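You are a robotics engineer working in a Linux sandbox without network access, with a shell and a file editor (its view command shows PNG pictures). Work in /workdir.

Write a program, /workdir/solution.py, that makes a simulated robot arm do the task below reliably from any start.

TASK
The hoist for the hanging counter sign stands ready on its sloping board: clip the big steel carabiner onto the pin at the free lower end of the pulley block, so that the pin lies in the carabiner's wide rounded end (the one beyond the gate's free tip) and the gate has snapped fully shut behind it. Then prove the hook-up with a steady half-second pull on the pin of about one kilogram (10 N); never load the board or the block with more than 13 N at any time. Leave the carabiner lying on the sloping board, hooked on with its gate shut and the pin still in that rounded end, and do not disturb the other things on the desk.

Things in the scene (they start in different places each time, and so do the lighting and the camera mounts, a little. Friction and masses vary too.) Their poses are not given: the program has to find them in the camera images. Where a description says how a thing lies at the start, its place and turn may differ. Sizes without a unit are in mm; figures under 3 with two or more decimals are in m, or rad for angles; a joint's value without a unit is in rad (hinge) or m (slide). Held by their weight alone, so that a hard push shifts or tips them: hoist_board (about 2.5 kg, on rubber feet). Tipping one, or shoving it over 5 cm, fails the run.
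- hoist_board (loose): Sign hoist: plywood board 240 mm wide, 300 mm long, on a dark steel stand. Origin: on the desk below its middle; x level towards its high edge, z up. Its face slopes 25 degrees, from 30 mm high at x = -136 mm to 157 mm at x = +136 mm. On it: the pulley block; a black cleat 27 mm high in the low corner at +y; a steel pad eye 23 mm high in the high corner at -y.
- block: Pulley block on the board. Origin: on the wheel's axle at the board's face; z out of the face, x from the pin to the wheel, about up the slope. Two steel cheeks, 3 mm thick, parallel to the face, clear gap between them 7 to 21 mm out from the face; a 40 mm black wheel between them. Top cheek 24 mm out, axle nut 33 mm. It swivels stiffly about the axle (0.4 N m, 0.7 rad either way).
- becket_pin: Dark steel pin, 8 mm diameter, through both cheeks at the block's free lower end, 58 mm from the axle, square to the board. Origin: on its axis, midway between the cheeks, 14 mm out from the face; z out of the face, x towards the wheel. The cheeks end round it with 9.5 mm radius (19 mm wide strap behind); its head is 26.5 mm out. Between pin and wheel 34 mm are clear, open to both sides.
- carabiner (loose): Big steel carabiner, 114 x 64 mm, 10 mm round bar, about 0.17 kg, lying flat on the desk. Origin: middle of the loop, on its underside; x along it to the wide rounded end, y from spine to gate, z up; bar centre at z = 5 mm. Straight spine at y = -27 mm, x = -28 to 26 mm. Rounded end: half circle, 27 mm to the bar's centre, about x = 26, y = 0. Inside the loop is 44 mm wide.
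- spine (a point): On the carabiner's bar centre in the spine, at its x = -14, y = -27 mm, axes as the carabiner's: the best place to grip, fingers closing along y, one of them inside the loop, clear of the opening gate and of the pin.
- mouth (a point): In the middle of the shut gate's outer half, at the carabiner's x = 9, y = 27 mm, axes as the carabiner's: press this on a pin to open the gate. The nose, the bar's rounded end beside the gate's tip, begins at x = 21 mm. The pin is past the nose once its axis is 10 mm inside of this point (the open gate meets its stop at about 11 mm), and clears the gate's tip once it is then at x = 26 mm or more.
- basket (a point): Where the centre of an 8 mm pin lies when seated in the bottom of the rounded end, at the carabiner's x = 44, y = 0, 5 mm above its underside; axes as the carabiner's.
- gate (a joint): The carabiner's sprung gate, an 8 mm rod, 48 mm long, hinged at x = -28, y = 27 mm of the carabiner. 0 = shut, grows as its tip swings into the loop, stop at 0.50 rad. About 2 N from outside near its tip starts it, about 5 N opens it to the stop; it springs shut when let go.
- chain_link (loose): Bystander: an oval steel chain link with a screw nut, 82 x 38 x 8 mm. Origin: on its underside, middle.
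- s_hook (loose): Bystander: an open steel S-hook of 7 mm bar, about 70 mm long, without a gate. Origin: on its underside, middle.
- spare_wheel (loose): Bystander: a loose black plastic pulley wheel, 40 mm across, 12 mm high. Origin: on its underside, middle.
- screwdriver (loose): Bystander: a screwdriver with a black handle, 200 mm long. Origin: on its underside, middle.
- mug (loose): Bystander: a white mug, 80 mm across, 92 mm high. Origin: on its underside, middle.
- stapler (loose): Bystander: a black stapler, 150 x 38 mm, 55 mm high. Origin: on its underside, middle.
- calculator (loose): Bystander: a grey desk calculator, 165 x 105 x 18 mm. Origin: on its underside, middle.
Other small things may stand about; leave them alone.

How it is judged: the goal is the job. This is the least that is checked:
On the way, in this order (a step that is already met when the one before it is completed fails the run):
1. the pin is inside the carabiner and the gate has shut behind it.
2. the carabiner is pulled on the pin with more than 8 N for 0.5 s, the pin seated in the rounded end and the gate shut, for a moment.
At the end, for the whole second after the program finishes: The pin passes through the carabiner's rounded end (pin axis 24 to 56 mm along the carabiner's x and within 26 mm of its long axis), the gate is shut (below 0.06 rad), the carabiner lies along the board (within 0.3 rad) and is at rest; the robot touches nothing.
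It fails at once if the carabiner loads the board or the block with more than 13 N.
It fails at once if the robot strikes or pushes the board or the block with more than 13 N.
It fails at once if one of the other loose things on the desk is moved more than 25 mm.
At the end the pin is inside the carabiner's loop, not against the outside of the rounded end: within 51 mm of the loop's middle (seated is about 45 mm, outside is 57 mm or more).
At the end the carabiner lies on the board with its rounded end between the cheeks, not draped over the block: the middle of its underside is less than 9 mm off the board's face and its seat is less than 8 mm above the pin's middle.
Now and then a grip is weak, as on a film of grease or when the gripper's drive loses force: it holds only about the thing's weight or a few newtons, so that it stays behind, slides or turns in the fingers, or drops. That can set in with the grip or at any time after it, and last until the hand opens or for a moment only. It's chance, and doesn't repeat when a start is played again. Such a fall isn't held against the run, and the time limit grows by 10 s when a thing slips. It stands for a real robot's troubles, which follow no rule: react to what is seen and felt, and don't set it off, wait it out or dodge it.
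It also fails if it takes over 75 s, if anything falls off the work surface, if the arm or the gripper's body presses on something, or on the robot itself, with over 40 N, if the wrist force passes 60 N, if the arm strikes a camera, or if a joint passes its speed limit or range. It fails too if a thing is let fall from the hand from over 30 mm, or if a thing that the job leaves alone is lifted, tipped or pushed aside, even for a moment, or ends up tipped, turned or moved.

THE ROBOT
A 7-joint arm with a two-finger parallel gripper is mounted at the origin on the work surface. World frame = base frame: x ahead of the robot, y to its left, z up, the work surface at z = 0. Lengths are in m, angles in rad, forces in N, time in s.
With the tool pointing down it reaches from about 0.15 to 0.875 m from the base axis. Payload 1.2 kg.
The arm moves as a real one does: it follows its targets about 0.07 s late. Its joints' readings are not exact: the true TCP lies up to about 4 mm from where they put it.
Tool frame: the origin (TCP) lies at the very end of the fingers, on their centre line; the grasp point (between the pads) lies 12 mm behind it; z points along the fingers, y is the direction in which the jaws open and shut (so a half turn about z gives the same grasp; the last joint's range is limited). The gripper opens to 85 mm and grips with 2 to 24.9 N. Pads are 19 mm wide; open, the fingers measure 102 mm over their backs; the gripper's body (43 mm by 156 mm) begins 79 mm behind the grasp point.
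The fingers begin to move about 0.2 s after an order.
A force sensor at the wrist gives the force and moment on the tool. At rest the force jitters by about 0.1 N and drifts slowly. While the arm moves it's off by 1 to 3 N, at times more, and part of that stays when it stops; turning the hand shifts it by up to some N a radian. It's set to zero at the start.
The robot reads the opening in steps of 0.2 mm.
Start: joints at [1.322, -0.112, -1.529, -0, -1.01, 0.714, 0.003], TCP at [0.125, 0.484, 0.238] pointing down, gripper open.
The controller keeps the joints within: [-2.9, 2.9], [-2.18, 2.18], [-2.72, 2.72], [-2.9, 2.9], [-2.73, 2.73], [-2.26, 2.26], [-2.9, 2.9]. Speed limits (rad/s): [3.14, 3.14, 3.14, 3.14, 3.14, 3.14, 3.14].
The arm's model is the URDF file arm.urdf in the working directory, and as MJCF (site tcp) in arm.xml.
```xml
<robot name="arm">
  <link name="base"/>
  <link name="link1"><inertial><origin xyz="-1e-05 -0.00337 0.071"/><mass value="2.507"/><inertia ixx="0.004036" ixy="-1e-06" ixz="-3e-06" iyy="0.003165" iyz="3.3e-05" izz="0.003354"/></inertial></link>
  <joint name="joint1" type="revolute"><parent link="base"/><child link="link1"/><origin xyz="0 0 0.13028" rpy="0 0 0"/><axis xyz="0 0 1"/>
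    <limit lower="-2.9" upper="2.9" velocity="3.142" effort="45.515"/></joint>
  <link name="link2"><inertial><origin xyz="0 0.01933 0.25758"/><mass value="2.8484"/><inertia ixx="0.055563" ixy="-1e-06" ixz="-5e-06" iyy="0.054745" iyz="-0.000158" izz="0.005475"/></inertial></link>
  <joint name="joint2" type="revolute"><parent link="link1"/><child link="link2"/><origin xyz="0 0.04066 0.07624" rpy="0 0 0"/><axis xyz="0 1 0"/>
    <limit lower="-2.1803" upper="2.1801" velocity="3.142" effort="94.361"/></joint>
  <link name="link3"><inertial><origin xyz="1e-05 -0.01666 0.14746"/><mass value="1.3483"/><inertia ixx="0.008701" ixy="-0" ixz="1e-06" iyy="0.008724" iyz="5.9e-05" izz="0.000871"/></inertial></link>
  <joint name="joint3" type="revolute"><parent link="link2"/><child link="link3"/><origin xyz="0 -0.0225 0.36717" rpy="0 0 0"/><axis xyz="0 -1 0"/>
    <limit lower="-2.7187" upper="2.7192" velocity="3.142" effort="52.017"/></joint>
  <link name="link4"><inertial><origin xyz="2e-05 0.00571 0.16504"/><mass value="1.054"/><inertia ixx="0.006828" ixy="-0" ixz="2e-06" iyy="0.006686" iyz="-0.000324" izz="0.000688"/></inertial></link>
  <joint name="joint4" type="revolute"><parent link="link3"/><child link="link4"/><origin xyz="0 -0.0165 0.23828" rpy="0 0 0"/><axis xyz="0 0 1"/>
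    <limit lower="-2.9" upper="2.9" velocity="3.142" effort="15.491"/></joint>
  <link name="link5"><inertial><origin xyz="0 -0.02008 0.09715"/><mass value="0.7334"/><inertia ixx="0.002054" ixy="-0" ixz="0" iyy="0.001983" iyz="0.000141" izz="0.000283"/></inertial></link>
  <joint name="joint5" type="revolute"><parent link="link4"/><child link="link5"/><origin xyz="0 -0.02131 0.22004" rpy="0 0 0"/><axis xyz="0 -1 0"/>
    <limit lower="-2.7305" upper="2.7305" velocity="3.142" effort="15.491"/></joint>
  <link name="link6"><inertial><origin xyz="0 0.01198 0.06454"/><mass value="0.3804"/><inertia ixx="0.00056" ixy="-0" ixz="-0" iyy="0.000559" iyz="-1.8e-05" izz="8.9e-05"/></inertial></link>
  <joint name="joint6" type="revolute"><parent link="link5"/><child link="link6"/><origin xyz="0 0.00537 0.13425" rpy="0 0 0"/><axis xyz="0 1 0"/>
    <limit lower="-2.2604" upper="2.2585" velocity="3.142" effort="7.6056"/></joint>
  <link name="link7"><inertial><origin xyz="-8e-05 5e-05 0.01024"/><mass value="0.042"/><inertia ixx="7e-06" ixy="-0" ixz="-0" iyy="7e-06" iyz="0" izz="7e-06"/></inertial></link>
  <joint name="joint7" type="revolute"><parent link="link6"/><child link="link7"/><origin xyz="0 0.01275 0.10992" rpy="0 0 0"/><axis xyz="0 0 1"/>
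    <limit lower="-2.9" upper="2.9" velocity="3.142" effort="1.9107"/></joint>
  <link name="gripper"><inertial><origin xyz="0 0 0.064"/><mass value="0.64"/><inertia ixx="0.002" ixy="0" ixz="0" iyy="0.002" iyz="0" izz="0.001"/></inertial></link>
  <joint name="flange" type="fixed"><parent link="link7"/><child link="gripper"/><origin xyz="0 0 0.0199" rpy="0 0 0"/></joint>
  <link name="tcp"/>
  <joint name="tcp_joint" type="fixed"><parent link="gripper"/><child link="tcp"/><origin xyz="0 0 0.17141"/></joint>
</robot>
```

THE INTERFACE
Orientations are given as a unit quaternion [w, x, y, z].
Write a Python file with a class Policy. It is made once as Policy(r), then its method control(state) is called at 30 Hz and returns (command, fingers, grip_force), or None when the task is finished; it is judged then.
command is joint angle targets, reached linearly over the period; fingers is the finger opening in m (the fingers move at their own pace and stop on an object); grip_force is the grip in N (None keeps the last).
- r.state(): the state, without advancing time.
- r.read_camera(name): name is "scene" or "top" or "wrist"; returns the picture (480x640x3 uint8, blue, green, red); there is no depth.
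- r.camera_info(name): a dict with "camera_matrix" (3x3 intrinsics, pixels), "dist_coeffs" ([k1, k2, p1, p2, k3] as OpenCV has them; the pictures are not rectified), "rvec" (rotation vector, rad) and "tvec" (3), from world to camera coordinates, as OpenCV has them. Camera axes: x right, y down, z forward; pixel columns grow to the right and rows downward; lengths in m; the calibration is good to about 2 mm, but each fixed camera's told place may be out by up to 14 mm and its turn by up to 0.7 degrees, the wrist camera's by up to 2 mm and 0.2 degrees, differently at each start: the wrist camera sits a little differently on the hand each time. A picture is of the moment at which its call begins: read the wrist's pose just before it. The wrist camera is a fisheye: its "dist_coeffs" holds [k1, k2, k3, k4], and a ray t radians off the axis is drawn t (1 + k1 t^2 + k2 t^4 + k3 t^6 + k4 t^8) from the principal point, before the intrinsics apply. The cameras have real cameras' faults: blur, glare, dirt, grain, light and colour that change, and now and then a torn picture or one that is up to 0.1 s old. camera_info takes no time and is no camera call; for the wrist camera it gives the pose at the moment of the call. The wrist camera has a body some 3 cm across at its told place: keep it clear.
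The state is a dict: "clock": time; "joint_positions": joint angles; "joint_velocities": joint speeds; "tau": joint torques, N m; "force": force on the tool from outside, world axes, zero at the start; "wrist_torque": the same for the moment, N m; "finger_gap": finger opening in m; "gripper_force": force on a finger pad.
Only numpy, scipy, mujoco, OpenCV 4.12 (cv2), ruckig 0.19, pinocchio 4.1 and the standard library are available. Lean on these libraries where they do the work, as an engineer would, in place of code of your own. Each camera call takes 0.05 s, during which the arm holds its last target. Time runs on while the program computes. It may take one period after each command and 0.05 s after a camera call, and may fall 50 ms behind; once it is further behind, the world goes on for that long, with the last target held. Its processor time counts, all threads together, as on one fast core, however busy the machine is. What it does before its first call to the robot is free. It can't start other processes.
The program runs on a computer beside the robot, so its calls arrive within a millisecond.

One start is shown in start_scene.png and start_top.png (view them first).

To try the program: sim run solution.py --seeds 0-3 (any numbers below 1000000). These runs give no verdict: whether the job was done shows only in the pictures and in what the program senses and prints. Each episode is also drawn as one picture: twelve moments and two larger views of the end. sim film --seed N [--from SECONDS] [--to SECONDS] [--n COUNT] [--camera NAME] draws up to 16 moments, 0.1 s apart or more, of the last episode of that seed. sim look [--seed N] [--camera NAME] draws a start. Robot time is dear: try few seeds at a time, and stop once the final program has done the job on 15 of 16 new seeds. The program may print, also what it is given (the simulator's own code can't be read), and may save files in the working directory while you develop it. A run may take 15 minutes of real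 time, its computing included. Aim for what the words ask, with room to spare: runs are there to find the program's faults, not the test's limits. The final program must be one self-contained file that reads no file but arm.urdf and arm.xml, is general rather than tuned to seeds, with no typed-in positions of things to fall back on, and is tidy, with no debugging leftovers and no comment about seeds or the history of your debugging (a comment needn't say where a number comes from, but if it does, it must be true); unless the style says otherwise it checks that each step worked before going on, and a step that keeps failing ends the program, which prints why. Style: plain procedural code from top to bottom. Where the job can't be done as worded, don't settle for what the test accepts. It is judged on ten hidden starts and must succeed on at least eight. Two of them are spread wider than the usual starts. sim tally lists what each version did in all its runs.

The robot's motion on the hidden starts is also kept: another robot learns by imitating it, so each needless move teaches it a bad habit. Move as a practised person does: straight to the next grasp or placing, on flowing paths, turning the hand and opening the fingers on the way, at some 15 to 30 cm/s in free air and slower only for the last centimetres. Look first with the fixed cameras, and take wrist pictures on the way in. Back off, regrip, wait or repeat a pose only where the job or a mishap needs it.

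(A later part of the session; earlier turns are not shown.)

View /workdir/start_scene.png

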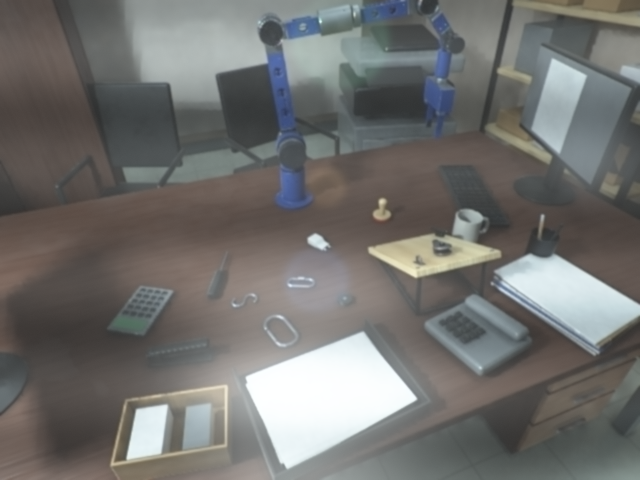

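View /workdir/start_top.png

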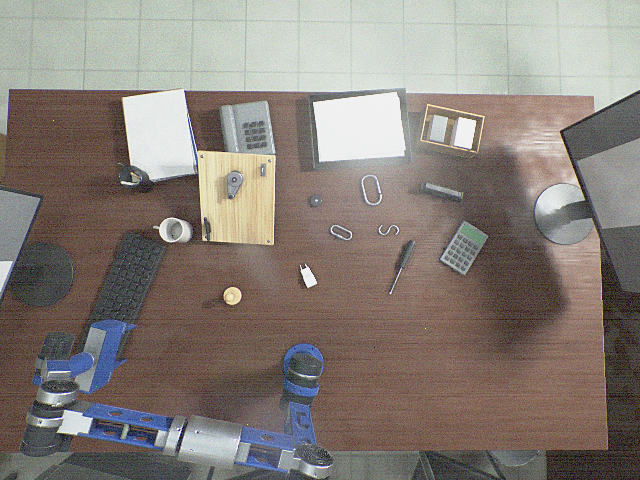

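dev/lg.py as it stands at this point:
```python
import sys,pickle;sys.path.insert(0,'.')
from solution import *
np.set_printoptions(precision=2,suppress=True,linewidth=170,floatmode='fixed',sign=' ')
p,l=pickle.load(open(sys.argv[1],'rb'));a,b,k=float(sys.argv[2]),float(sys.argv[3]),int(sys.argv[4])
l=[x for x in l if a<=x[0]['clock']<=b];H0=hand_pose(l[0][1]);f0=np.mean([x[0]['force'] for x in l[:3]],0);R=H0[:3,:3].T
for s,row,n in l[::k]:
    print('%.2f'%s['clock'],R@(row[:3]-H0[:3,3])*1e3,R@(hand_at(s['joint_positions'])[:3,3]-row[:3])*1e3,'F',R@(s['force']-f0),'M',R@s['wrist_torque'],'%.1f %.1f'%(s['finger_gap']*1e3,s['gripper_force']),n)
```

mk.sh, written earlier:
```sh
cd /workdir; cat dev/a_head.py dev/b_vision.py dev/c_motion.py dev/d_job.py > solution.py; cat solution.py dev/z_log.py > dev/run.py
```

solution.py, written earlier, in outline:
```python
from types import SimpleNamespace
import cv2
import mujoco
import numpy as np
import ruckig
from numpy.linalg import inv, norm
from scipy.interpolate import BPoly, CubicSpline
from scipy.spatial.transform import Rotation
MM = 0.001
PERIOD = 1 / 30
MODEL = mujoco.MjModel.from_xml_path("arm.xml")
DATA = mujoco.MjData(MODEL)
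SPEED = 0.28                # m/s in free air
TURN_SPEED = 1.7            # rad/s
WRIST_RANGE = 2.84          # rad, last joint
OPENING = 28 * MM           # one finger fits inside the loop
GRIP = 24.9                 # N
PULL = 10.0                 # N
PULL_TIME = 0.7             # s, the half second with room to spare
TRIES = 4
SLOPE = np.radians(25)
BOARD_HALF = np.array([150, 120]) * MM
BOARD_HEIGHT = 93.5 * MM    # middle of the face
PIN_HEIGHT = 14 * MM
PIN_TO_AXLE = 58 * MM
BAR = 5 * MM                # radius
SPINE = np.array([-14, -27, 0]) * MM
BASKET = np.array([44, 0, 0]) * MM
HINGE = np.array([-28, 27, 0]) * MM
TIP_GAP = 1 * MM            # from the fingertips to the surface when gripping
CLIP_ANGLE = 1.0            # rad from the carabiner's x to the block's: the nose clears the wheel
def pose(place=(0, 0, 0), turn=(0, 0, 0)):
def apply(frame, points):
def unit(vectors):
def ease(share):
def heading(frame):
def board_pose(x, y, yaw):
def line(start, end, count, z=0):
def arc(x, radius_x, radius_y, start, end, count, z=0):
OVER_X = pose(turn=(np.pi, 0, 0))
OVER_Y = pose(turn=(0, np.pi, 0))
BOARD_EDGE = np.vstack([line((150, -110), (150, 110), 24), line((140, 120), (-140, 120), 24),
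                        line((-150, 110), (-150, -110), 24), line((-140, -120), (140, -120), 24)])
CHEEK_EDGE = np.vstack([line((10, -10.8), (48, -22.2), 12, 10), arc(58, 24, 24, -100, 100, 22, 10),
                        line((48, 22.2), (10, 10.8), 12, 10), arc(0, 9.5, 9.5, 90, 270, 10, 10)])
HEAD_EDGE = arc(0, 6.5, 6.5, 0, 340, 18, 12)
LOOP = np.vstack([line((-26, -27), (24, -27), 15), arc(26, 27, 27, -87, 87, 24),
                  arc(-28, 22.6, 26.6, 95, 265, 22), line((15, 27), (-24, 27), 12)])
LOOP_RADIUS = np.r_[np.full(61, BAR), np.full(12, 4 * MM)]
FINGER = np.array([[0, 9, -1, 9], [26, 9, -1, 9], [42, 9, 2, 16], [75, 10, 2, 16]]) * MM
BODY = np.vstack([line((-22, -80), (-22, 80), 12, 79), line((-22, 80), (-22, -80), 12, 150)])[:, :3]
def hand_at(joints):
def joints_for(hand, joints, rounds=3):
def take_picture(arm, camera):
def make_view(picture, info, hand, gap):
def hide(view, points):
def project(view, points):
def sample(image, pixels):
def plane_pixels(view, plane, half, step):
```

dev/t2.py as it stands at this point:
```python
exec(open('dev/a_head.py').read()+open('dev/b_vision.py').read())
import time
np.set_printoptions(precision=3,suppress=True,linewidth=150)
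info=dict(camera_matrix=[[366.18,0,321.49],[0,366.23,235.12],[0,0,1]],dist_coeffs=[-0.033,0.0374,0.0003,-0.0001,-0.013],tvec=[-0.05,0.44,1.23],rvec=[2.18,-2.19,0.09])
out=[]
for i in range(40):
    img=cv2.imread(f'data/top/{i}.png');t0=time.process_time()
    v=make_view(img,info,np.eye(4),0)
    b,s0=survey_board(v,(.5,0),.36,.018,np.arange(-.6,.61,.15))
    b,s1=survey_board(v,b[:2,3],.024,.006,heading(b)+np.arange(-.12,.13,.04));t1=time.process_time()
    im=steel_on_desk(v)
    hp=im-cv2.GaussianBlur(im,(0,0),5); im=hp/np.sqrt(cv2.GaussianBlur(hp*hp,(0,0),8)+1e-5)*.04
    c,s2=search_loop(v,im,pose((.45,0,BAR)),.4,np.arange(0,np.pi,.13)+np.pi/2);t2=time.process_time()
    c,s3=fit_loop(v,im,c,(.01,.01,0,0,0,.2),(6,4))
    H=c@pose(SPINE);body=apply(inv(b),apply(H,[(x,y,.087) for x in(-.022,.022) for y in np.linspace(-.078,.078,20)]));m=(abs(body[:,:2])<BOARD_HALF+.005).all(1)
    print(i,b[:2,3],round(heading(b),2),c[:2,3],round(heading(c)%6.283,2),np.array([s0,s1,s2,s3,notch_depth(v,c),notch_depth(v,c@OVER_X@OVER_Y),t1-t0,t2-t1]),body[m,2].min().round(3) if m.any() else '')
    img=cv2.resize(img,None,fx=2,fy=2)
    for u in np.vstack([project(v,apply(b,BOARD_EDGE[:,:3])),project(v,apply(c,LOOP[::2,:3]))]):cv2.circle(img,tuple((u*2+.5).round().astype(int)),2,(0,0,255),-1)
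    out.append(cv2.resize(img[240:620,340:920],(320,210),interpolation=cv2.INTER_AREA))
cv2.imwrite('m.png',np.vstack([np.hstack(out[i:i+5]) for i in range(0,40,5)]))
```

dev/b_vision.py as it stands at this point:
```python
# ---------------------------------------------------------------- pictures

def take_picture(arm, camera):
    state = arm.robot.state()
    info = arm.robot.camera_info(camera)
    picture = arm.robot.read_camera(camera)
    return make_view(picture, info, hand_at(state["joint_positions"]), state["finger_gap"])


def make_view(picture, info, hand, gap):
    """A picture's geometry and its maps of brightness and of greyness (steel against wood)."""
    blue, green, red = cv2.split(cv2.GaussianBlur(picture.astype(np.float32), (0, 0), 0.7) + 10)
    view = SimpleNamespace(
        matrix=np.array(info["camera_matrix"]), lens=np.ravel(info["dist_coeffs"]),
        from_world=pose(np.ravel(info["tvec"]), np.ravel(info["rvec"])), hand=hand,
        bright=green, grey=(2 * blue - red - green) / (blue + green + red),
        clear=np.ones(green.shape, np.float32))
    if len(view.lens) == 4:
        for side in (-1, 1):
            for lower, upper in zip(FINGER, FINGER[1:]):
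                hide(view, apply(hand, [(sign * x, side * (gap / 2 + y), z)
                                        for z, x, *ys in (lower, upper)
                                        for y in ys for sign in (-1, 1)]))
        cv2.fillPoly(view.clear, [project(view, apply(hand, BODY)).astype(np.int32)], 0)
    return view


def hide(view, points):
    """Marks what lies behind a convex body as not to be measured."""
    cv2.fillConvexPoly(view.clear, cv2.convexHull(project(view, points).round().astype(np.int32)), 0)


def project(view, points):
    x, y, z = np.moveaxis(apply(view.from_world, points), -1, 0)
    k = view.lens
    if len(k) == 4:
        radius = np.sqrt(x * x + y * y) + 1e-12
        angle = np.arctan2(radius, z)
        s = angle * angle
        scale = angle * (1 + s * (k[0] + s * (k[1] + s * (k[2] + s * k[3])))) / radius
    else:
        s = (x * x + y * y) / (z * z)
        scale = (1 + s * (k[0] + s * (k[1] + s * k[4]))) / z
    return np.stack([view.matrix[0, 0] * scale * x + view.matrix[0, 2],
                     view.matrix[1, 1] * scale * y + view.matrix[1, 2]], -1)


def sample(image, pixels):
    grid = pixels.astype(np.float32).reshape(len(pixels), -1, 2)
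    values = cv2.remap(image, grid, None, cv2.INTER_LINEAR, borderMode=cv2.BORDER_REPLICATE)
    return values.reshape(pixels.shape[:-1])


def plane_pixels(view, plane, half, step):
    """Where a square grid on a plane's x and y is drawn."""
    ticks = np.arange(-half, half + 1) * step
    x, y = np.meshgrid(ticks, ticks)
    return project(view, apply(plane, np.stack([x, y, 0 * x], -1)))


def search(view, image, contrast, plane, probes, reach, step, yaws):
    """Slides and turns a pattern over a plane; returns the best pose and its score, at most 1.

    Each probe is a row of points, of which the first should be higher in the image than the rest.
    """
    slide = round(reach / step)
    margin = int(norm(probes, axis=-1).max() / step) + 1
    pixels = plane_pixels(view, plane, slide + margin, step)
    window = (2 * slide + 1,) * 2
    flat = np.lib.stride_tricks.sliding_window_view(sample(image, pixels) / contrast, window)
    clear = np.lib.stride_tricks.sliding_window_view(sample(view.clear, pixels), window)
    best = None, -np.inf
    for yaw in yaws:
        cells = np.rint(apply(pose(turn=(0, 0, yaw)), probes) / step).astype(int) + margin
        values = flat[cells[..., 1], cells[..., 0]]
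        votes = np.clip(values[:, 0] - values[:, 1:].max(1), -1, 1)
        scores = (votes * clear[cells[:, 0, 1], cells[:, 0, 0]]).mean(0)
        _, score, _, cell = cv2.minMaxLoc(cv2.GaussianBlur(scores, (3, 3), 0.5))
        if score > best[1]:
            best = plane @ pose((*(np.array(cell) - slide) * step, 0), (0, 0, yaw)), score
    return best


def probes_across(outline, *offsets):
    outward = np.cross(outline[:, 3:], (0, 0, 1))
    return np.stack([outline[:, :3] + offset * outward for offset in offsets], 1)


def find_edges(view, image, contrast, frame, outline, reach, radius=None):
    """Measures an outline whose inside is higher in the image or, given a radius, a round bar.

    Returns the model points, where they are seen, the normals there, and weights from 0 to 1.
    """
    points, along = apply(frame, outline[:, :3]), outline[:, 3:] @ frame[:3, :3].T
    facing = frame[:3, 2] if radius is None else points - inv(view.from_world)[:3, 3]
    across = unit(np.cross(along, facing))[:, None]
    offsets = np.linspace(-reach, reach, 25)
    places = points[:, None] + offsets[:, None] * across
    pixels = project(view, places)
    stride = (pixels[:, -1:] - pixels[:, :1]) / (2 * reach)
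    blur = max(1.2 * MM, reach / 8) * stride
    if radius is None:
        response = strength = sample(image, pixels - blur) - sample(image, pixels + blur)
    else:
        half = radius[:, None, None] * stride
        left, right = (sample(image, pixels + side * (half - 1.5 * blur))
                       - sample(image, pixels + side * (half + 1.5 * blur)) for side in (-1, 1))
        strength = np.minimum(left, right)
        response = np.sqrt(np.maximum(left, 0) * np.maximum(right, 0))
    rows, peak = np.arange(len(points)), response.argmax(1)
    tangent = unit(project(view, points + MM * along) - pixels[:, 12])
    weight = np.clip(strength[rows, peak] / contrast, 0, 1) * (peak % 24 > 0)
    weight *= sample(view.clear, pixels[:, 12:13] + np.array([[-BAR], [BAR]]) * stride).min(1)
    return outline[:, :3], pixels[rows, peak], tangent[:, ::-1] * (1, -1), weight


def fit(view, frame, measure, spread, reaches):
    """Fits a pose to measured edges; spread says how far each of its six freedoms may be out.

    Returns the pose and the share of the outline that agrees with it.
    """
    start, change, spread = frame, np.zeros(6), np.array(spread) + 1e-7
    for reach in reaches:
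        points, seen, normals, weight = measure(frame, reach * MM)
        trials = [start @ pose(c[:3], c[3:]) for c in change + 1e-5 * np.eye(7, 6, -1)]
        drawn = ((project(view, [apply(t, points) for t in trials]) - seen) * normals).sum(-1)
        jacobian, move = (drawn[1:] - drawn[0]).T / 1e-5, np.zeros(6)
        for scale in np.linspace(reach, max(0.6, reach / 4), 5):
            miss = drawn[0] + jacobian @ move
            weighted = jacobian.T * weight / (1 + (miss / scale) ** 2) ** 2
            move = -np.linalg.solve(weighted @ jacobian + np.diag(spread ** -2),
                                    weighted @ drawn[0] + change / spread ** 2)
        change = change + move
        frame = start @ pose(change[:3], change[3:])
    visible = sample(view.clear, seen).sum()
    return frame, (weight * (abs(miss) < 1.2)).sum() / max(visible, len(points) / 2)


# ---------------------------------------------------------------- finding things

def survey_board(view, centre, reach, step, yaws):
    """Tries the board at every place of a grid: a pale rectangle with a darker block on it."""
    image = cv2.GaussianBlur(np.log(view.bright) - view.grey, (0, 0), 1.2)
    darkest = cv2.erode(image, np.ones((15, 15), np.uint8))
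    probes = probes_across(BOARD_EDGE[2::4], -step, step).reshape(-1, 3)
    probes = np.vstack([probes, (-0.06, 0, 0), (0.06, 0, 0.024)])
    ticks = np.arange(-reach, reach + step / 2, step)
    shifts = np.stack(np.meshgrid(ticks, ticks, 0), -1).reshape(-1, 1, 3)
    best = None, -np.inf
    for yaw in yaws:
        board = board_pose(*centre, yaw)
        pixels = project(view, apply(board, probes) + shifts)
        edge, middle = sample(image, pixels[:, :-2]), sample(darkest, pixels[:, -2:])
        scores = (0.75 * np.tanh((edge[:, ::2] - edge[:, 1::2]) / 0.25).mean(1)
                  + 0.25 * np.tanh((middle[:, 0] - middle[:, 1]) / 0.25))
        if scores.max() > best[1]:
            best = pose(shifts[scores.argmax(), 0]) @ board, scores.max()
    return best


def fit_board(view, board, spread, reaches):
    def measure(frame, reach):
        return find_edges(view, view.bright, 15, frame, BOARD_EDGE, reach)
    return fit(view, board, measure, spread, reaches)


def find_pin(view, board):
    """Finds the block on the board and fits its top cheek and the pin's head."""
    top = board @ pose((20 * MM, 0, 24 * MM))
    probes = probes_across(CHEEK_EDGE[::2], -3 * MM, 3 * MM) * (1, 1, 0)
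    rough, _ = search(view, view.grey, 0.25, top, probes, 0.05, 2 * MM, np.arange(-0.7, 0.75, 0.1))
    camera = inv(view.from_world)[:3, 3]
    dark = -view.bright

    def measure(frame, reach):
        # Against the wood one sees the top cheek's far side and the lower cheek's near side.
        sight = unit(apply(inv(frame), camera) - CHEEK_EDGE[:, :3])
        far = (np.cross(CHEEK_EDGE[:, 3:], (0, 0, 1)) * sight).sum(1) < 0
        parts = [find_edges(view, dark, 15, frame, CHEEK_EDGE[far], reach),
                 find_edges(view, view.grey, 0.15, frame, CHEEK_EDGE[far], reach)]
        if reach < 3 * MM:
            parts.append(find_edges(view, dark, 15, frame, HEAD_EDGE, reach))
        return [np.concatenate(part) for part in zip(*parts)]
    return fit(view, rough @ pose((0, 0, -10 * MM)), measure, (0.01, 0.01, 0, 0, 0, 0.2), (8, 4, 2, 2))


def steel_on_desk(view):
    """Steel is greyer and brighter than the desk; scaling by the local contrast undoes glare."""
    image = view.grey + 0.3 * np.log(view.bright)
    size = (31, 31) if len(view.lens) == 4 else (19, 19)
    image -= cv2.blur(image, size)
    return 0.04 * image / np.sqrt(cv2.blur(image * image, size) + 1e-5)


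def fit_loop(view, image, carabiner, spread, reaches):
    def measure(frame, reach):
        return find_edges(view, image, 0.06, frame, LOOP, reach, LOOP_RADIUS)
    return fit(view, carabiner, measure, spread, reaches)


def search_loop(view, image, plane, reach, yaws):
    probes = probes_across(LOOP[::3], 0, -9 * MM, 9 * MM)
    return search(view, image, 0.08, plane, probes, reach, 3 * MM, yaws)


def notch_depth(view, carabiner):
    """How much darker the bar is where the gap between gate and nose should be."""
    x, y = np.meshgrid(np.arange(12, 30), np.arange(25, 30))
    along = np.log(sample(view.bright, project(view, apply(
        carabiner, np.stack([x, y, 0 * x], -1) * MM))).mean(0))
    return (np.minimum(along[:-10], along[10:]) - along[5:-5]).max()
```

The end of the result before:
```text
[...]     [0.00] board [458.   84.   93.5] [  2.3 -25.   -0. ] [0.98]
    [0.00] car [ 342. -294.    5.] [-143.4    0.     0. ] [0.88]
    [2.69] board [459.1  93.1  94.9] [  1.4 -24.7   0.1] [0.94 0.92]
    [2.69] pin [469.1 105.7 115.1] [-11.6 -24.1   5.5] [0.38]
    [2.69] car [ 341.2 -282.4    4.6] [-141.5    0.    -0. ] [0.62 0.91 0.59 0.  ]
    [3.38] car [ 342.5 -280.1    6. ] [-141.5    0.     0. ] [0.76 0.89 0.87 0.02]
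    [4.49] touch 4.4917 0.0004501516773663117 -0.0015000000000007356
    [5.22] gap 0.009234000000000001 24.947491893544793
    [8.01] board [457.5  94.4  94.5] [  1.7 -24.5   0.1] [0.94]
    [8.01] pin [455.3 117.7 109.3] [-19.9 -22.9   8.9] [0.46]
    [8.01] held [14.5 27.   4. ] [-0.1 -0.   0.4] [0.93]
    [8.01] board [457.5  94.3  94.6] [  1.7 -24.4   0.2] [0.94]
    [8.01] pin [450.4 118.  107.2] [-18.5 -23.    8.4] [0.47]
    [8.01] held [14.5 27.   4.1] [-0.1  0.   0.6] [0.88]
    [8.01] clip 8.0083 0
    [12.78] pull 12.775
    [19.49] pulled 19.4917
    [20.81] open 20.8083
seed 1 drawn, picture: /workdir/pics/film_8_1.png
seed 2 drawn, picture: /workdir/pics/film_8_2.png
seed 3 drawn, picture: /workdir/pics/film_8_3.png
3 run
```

```bash
cd /workdir; cat > dev/t4.py <<'E'
import sys,pickle;sys.path.insert(0,'.')
from solution import *
out=[]
for f,b0 in(('15255426',(.537,.187,.08)),('15255438',(.54,.207,-.15)),('15255417',(.458,.094,.03))):
  p,l=pickle.load(open(f'data/r{f}.pkl','rb'));col=[]
  for n,s,i,im in (p[1],p[5],p[6]):
    v=make_view(im,i,hand_at(s['joint_positions']),s['finger_gap'])
    b,_=fit_board(v,board_pose(*b0),[.02]*3+[.01,.01,.05],(16,8,4,3));pin,sc=find_pin(v,b);show('pin',inv(b)@pin,sc)
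    u=project(v,apply(b,(.05,0,.02))).astype(int)-50
    c=cv2.convertScaleAbs(cv2.resize(im[u[1]:u[1]+100,u[0]:u[0]+100],(500,500),interpolation=cv2.INTER_CUBIC),alpha=1.3)
    for w in project(v,apply(pin,np.vstack([CHEEK_EDGE,HEAD_EDGE])[:,:3])):cv2.circle(c,tuple(((w-u)*5+2).round().astype(int)),1,(0,0,255),-1)
    col.append(c)
  out.append(np.vstack(col))
cv2.imwrite('m.png',np.hstack(out))
E
python3 dev/t4.py
```

View /workdir/m.png

```text
pin [16.9 -9.9 14. ] [10.9  0.   0. ] [0.31]
pin [ 18.2 -11.9  14. ] [10.3 -0.   0. ] [0.65]
pin [ 5.1 -7.2 14. ] [11.5  0.  -0. ] [0.18]
pin [17.3  9.8 14. ] [-2.  0.  0.] [0.44]
Traceback (most recent call last):
  File "/workdir/dev/t4.py", line 10, in <module>
    c=cv2.convertScaleAbs(cv2.resize(im[u[1]:u[1]+100,u[0]:u[0]+100],(500,500),interpolation=cv2.INTER_CUBIC),alpha=1.3)
                          ~~~~~~~~~~^^^^^^^^^^^^^^^^^^^^^^^^^^^^^^^^^^^^^^^^^^^^^^^^^^^^^^^^^^^^^^^^^^^^^^^^^
cv2.error: OpenCV(4.12.0) /io/opencv/modules/imgproc/src/resize.cpp:4208: error: (-215:Assertion failed) !ssize.empty() in function 'resize'
```

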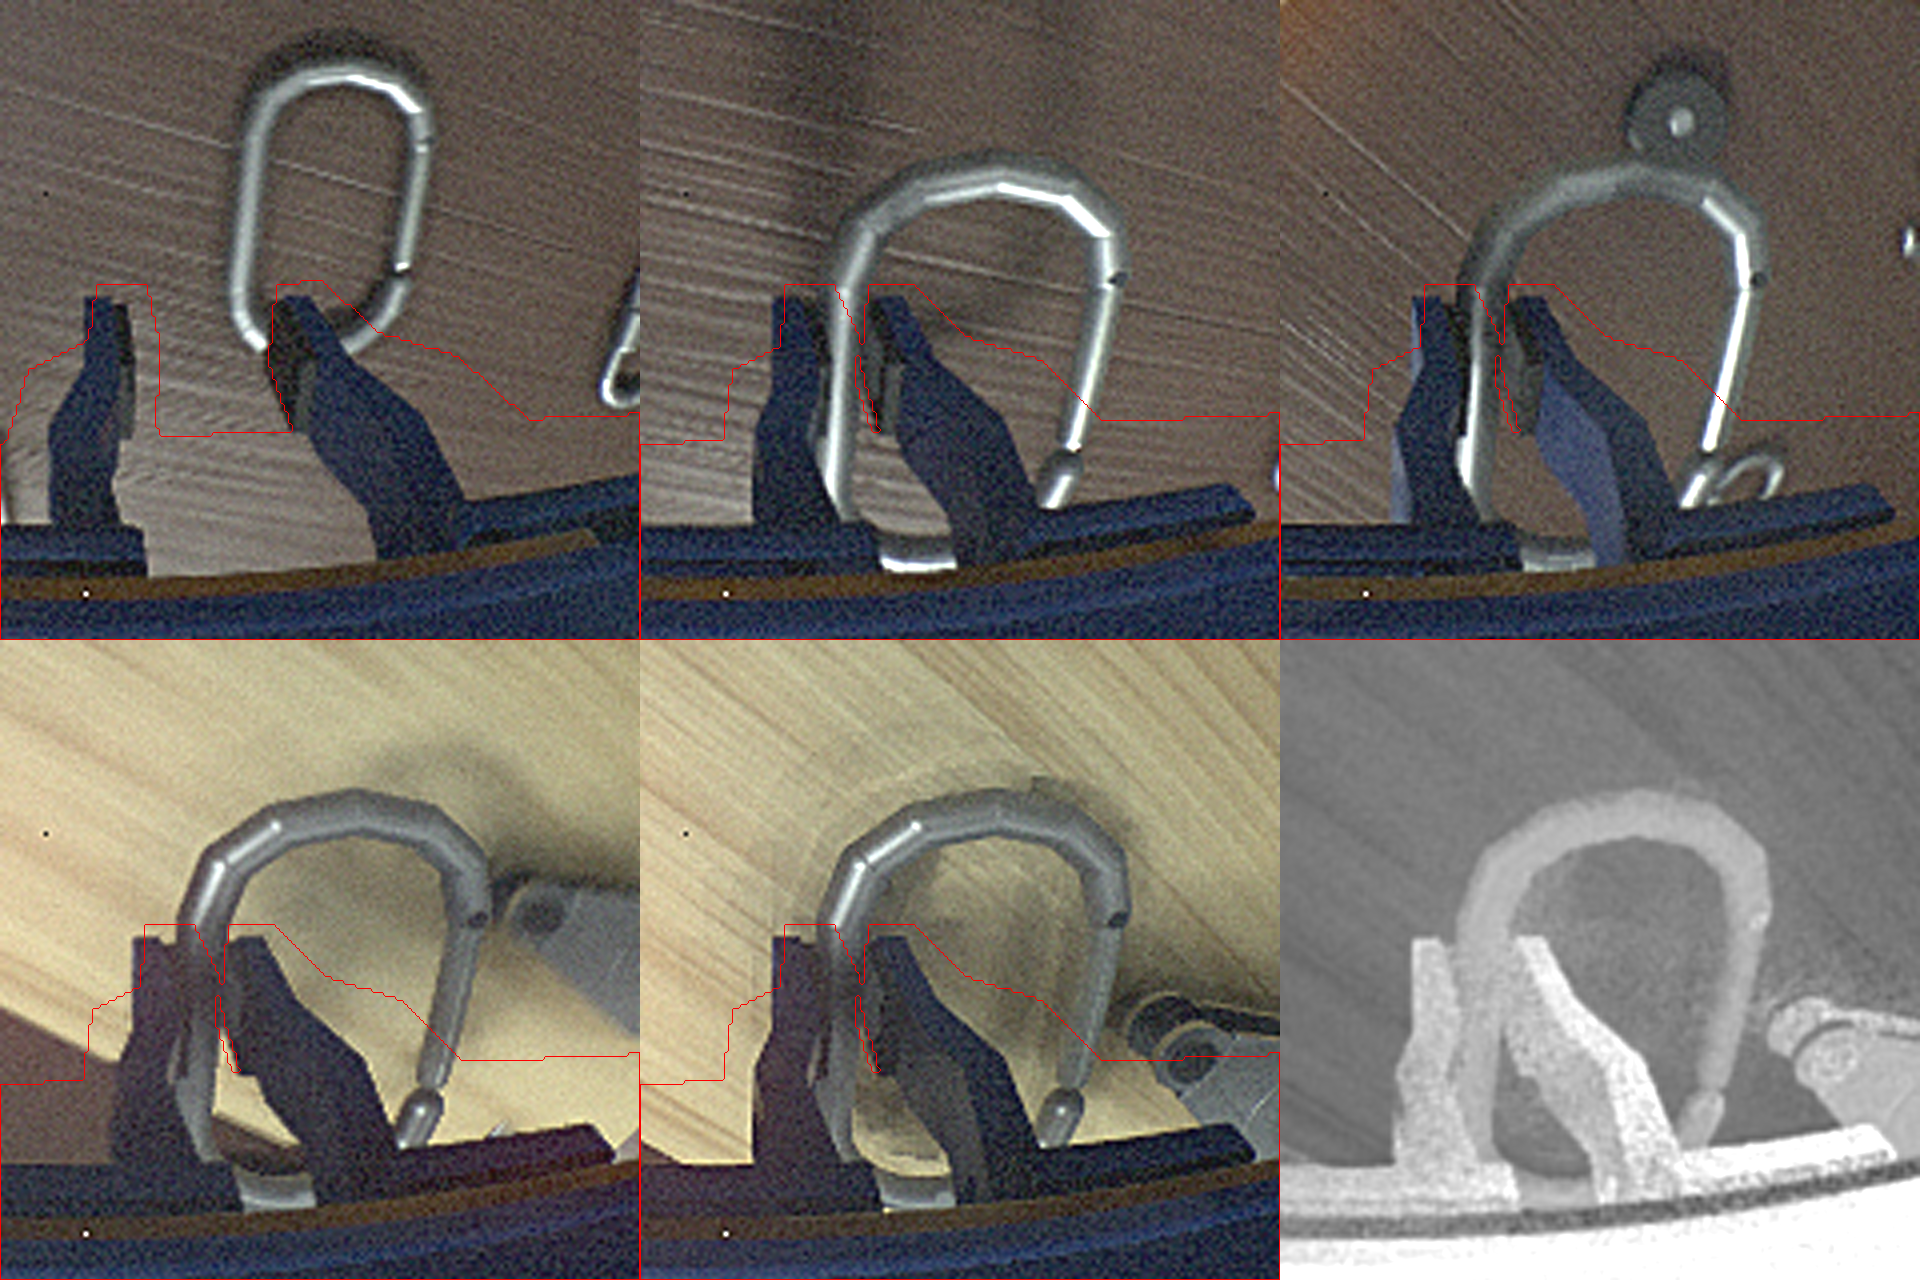

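```bash
cd /workdir; python3 - <<'E'
s=open('dev/b_vision.py').read()
a=s.index('def find_pin');b=s.index('def steel_on_desk')
s=s[:a]+'''def block_outline(view, pin):
    """Against the wood one sees the top cheek's far side and the lower cheek's near side."""
    camera = inv(view.from_world @ pin)[:3, 3]
    near = (np.cross(CHEEK_EDGE[:, 3:], UP) * (camera - CHEEK_EDGE[:, :3])).sum(1) > 0
    return CHEEK_EDGE[~near], CHEEK_EDGE[near] * (1, 1, -1, 1, 1, 1)


def search_pin(view, board):
    plane = board @ pose((20 * MM, 0, PIN_HEIGHT))
    probes = probes_across(np.vstack(block_outline(view, plane))[::2], -2.5 * MM, 2.5 * MM)
    camera = inv(view.from_world @ plane)[:3, 3]
    probes -= (camera - probes) * probes[..., 2:] / (camera[2] - probes[..., 2:])
    return search(view, view.grey, 0.25, plane, probes, 0.05, 2 * MM, np.arange(-0.7, 0.75, 0.1))[0]


def fit_pin(view, pin):
    dark = -view.bright

    def measure(frame, reach):
        far, near = block_outline(view, frame)
        parts = [find_edges(view, view.grey, 0.1, frame, np.vstack([far, near]), reach),
                 find_edges(view, dark, 10, frame, np.vstack([far, HEAD_EDGE]), min(reach, 3 * MM))]
        return [np.concatenate(part) for part in zip(*parts)]
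    return fit(view, pin, measure, (0.01, 0.01, 0, 0, 0, 0.2), (6, 3, 2))


'''+s[b:]
open('dev/b_vision.py','w').write(s)
s=open('dev/t4.py').read()
s=s.replace("b,_=fit_board(v,board_pose(*b0),[.02]*3+[.01,.01,.05],(16,8,4,3));pin,sc=find_pin(v,b);show('pin',inv(b)@pin,sc)","b,s0=survey_board(v,b0[:2],.036,.006,[b0[2]]);b,s1=fit_board(v,b,[.02]*3+[.01,.01,.05],(12,6,3));p0=search_pin(v,b);pin,sc=fit_pin(v,p0);show('b',b,s0,s1);show('   p0',inv(b)@p0);show('   pin',inv(b)@pin,sc)")
open('dev/t4.py','w').write(s)
E
sh dev/mk.sh; python3 dev/t4.py;  python3 dev/lg.py data/r15255417.pkl 12.6 21.5 4
```

View /workdir/m.png

```text
b [536.6 187.   95.4] [  4.  -24.7   0.9] [0.94 0.89]
   p0 [ 18. -10.  14.] [11.5  0.   0. ] []
   pin [ 17.3 -10.   14. ] [10.3  0.  -0. ] [0.45]
b [536.4 186.8  93.3] [  5.3 -25.1  -0.2] [0.81 0.76]
   p0 [18. -8. 14.] [5.7 0.  0. ] []
   pin [ 18.2 -12.2  14. ] [11. -0. -0.] [0.59]
b [537.7 186.3  92.4] [  5.  -24.8  -0.1] [0.67 0.78]
   p0 [24. -8. 14.] [11.5  0.   0. ] []
   pin [ 21.5 -10.3  14. ] [ 8.9 -0.   0. ] [0.63]
b [539.9 201.7  94.3] [ -8.9 -25.    0.1] [0.86 0.62]
   p0 [18. 16. 14.] [-5.7  0.   0. ] []
   pin [16.2 16.  14. ] [-4.2  0.  -0. ] [0.47]
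12.61 [ 0.00  0.00  0.00] [ 2.01  5.29  2.30] F [-0.23 -0.12 -0.16] M [-0.09  0.78  0.10] 9.2 24.9 wait
12.74 [ 0.00  0.00  0.00] [ 1.73  3.68  1.71] F [ 0.04 -0.24  0.69] M [-0.06  0.70  0.10] 9.2 24.9 wait
12.93 [-0.91  0.00  0.00] [ 2.02  1.58  0.96] F [ 0.61 -0.51  0.84] M [-0.09  0.58  0.07] 9.2 24.9 
13.06 [-1.73  0.00  0.00] [ 2.28  0.79  0.73] F [ 1.45 -0.79  1.01] M [-0.14  0.42  0.03] 9.2 24.9 
13.19 [-2.52  0.00  0.00] [ 2.31 -0.29  0.46] F [ 1.81 -1.01  1.01] M [-0.17  0.37  0.01] 9.2 24.9 
13.32 [-3.30  0.01  0.00] [ 1.92 -0.94  0.13] F [ 1.72 -0.77  1.28] M [-0.17  0.37  0.01] 9.2 24.9 
13.46 [-4.07  0.01  0.00] [ 1.52 -0.95 -0.00] F [ 2.10 -0.86  1.04] M [-0.16  0.36  0.01] 9.2 24.9 
13.59 [-4.83  0.01  0.00] [ 1.07 -0.50 -0.01] F [ 1.83 -1.09  0.55] M [-0.16  0.37  0.01] 9.2 24.9 
13.72 [-5.59  0.01  0.00] [ 0.75 -0.15  0.00] F [ 1.80 -0.87  1.06] M [-0.17  0.37  0.02] 9.2 24.9 
13.86 [-6.35  0.01  0.00] [ 0.57  0.04  0.01] F [ 1.99 -1.21  1.14] M [-0.16  0.37  0.02] 9.2 24.9 
13.99 [-7.11  0.01  0.00] [ 0.52  0.10  0.02] F [ 1.99 -1.03  1.36] M [-0.16  0.37  0.02] 9.2 24.9 
14.12 [-7.90  0.02  0.00] [ 0.53  0.09  0.02] F [ 1.74 -0.77  1.17] M [-0.17  0.37  0.01] 9.2 24.9 
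14.26 [-8.66  0.02  0.01] [ 0.53  0.06  0.01] F [ 1.75 -0.91  1.13] M [-0.17  0.36  0.02] 9.2 24.9 
14.39 [-9.43  0.02  0.01] [ 0.54  0.03  0.01] F [ 1.87 -1.10  1.19] M [-0.16  0.37  0.01] 9.2 24.9 
14.53 [-10.19   0.02   0.01] [ 0.54  0.02  0.01] F [ 1.86 -0.74  0.86] M [-0.17  0.37  0.01] 9.2 24.9 
14.66 [-10.97   0.02   0.01] [ 0.56  0.01  0.00] F [ 1.61 -1.06  1.14] M [-0.17  0.37  0.01] 9.2 24.9 
14.79 [-11.76   0.02   0.01] [ 0.58  0.01  0.01] F [ 1.51 -0.92  1.06] M [-0.16  0.37  0.02] 9.2 24.9 
14.93 [-12.54   0.02   0.01] [ 0.56 -0.00  0.00] F [ 1.71 -1.17  1.17] M [-0.16  0.37  0.02] 9.2 24.9 
15.06 [-13.32   0.03   0.01] [ 0.57  0.00  0.00] F [ 1.76 -1.28  1.28] M [-0.17  0.37  0.01] 9.2 24.9 
15.19 [-14.08   0.03   0.01] [ 0.54  0.00  0.01] F [ 2.13 -0.98  1.07] M [-0.17  0.37  0.01] 9.2 24.9 
15.32 [-14.84   0.03   0.01] [ 0.55  0.01  0.01] F [ 1.89 -0.99  1.37] M [-0.16  0.36  0.01] 9.2 24.9 
15.46 [-15.59   0.03   0.01] [ 0.54  0.01  0.00] F [ 1.96 -1.06  1.02] M [-0.17  0.37  0.01] 9.2 24.9 
15.59 [-16.35   0.03   0.01] [ 0.54  0.01  0.00] F [ 1.96 -1.27  1.03] M [-0.17  0.36  0.01] 9.2 24.9 
15.72 [-17.07   0.03   0.01] [ 0.52  0.00  0.00] F [ 2.23 -1.03  0.93] M [-0.16  0.36  0.02] 9.2 24.9 
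15.86 [-17.80   0.03   0.01] [ 0.52  0.00  0.00] F [ 2.02 -0.98  0.95] M [-0.17  0.37  0.02] 9.2 24.9 
15.99 [-18.53   0.04   0.01] [ 0.52  0.00 -0.00] F [ 2.21 -1.12  1.00] M [-0.17  0.36  0.02] 9.2 24.9 
16.12 [-19.29   0.04   0.01] [ 0.55  0.01  0.01] F [ 2.17 -1.18  1.02] M [-0.17  0.37  0.02] 9.2 24.9 
16.26 [-20.04   0.04   0.01] [ 0.53  0.01  0.00] F [ 2.22 -1.01  1.49] M [-0.17  0.37  0.01] 9.2 24.9 
16.39 [-20.79   0.04   0.01] [ 0.54  0.01  0.00] F [ 2.02 -1.22  1.41] M [-0.16  0.36  0.03] 9.2 24.9 
16.52 [-21.56   0.04   0.01] [ 0.55  0.01  0.00] F [ 1.94 -1.13  1.14] M [-0.16  0.37  0.01] 9.2 24.9 
16.66 [-22.33   0.04   0.01] [ 0.56  0.01  0.00] F [ 1.82 -1.07  1.24] M [-0.16  0.38  0.02] 9.2 24.9 
16.79 [-23.10   0.04   0.01] [ 0.55  0.00  0.00] F [ 1.73 -1.05  1.14] M [-0.17  0.37  0.01] 9.2 24.9 
16.93 [-23.89   0.05   0.01] [ 0.57  0.00 -0.00] F [ 1.65 -0.72  1.18] M [-0.16  0.38  0.00] 9.2 24.9 
17.06 [-24.65   0.05   0.01] [ 0.54  0.00 -0.00] F [ 1.98 -0.84  1.17] M [-0.16  0.37  0.01] 9.2 24.9 
17.19 [-25.39   0.05   0.01] [ 0.53  0.01  0.00] F [ 2.19 -0.64  1.22] M [-0.16  0.37  0.02] 9.2 24.9 
17.32 [-26.14   0.05   0.02] [ 0.53  0.01  0.00] F [ 2.28 -0.98  1.05] M [-0.16  0.36  0.01] 9.2 24.9 
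17.46 [-26.90   0.05   0.02] [ 0.55  0.00  0.00] F [ 1.94 -0.90  1.15] M [-0.16  0.38  0.02] 9.2 24.9 
17.59 [-27.66   0.05   0.02] [ 0.55  0.00  0.00] F [ 2.04 -0.74  0.98] M [-0.16  0.37  0.01] 9.2 24.9 
17.73 [-28.41   0.05   0.02] [ 0.53  0.00 -0.00] F [ 2.29 -0.82  1.13] M [-0.16  0.37  0.02] 9.2 24.9 
17.86 [-29.16   0.06   0.02] [ 0.55  0.01  0.01] F [ 2.04 -0.80  1.20] M [-0.16  0.37  0.02] 9.2 24.9 
17.99 [-29.91   0.06   0.02] [ 0.54  0.00  0.00] F [ 2.04 -0.74  1.07] M [-0.17  0.36  0.02] 9.2 24.9 
18.12 [-30.66   0.06   0.02] [ 0.55  0.01  0.00] F [ 2.00 -1.06  1.20] M [-0.16  0.36  0.01] 9.2 24.9 
18.26 [-31.38   0.06   0.02] [ 0.51  0.00 -0.00] F [ 2.27 -0.95  1.09] M [-0.17  0.37  0.01] 9.2 24.9 
18.39 [-32.10   0.06   0.02] [ 0.52  0.00  0.00] F [ 2.39 -1.28  1.22] M [-0.17  0.36  0.02] 9.2 24.9 
18.52 [-32.82   0.06   0.02] [ 0.52  0.01  0.00] F [ 2.44 -0.89  1.10] M [-0.17  0.37  0.02] 9.2 24.9 
18.66 [-33.56   0.06   0.02] [ 0.52  0.01  0.00] F [ 2.11 -0.86  0.97] M [-0.17  0.37  0.01] 9.2 24.9 
18.79 [-34.31   0.07   0.02] [ 0.54  0.01  0.00] F [ 2.04 -0.70  0.93] M [-0.16  0.36  0.02] 9.2 24.9 
18.93 [-35.05   0.07   0.02] [ 0.53  0.00 -0.00] F [ 2.12 -0.76  1.14] M [-0.16  0.37  0.01] 9.2 24.9 
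19.06 [-35.79   0.07   0.02] [ 0.52  0.00 -0.00] F [ 2.25 -1.09  1.13] M [-0.15  0.36  0.01] 9.2 24.9 
19.19 [-36.55   0.07   0.02] [ 0.55  0.01  0.01] F [ 1.87 -1.03  1.11] M [-0.16  0.36  0.01] 9.2 24.9 
19.32 [-37.30   0.07   0.02] [ 0.54  0.01  0.01] F [ 2.13 -1.05  1.27] M [-0.17  0.36  0.01] 9.2 24.9 
19.46 [-38.06   0.07   0.02] [ 0.54  0.00 -0.00] F [ 2.00 -1.04  1.18] M [-0.17  0.37  0.02] 9.2 24.9 
19.59 [-37.85   0.07   0.02] [-0.33  0.09 -0.00] F [ 2.19 -1.10  1.16] M [-0.17  0.37  0.02] 9.2 24.9 move/follow
19.73 [-36.73   0.07   0.02] [-1.57  0.26  0.01] F [ 2.10 -0.98  1.28] M [-0.16  0.37  0.01] 9.2 24.9 move/follow
19.86 [-35.46   0.07   0.02] [-3.14 -0.89 -1.01] F [ 2.23 -1.01  1.17] M [-0.19  0.38  0.01] 9.2 24.9 move/follow
19.99 [-35.06   0.07   0.02] [-2.82 -1.74 -1.96] F [ 1.86 -0.61  1.27] M [-0.16  0.38  0.02] 9.2 24.9 move/follow
20.18 [-35.05   0.07  -0.05] [-0.38 -1.81 -0.99] F [ 1.71 -1.06  0.99] M [-0.16  0.37  0.02] 9.2 24.9 move/follow
20.31 [-35.00   0.08  -0.88] [ 0.26 -1.92  0.13] F [ 0.90 -1.23  1.08] M [-0.18  0.42  0.01] 9.2 24.9 move/follow
20.44 [-34.88   0.09  -2.55] [ 3.56  1.25  3.43] F [ 2.11 -0.56  1.33] M [-0.11  0.34  0.02] 9.2 24.9 move/follow
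20.57 [-34.78   0.11  -4.10] [ 1.29  0.22  2.30] F [ 1.98 -1.28  1.02] M [-0.18  0.40  0.00] 9.2 24.9 move/follow
20.71 [-34.75   0.11  -4.66] [-0.32  1.21  1.01] F [ 2.19 -1.80  1.30] M [-0.32  0.29 -0.01] 9.2 24.9 move/follow
20.84 [-34.74   0.11  -4.68] [-0.45  0.96  0.33] F [ 1.93 -1.15  1.05] M [-0.17  0.40  0.02] 9.2 24.9 wait
20.98 [-34.74   0.11  -4.68] [ 0.17  0.38  0.18] F [ 1.92 -0.77  1.06] M [-0.17  0.41  0.02] 9.2 24.9 wait
21.11 [-34.74   0.11  -4.68] [ 1.91  1.28  0.79] F [ 2.67 -0.53  2.95] M [-0.07  0.21 -0.01] 17.3 0.0 wait
21.24 [-34.74   0.11  -4.68] [ 2.65  1.83  1.88] F [ 2.57  0.21  4.57] M [-0.18  0.45 -0.01] 27.2 1.1 wait
21.38 [-34.74   0.10  -3.75] [ 1.35  1.37  0.71] F [ 2.74 -2.07  4.20] M [-0.14  0.16 -0.00] 28.0 1.1 move/follow
Traceback (most recent call last):
  File "/workdir/dev/t4.py", line 10, in <module>
    c=cv2.convertScaleAbs(cv2.resize(im[u[1]:u[1]+100,u[0]:u[0]+100],(500,500),interpolation=cv2.INTER_CUBIC),alpha=1.3)
                          ~~~~~~~~~~^^^^^^^^^^^^^^^^^^^^^^^^^^^^^^^^^^^^^^^^^^^^^^^^^^^^^^^^^^^^^^^^^^^^^^^^^
cv2.error: OpenCV(4.12.0) /io/opencv/modules/imgproc/src/resize.cpp:4208: error: (-215:Assertion failed) !ssize.empty() in function 'resize'
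```

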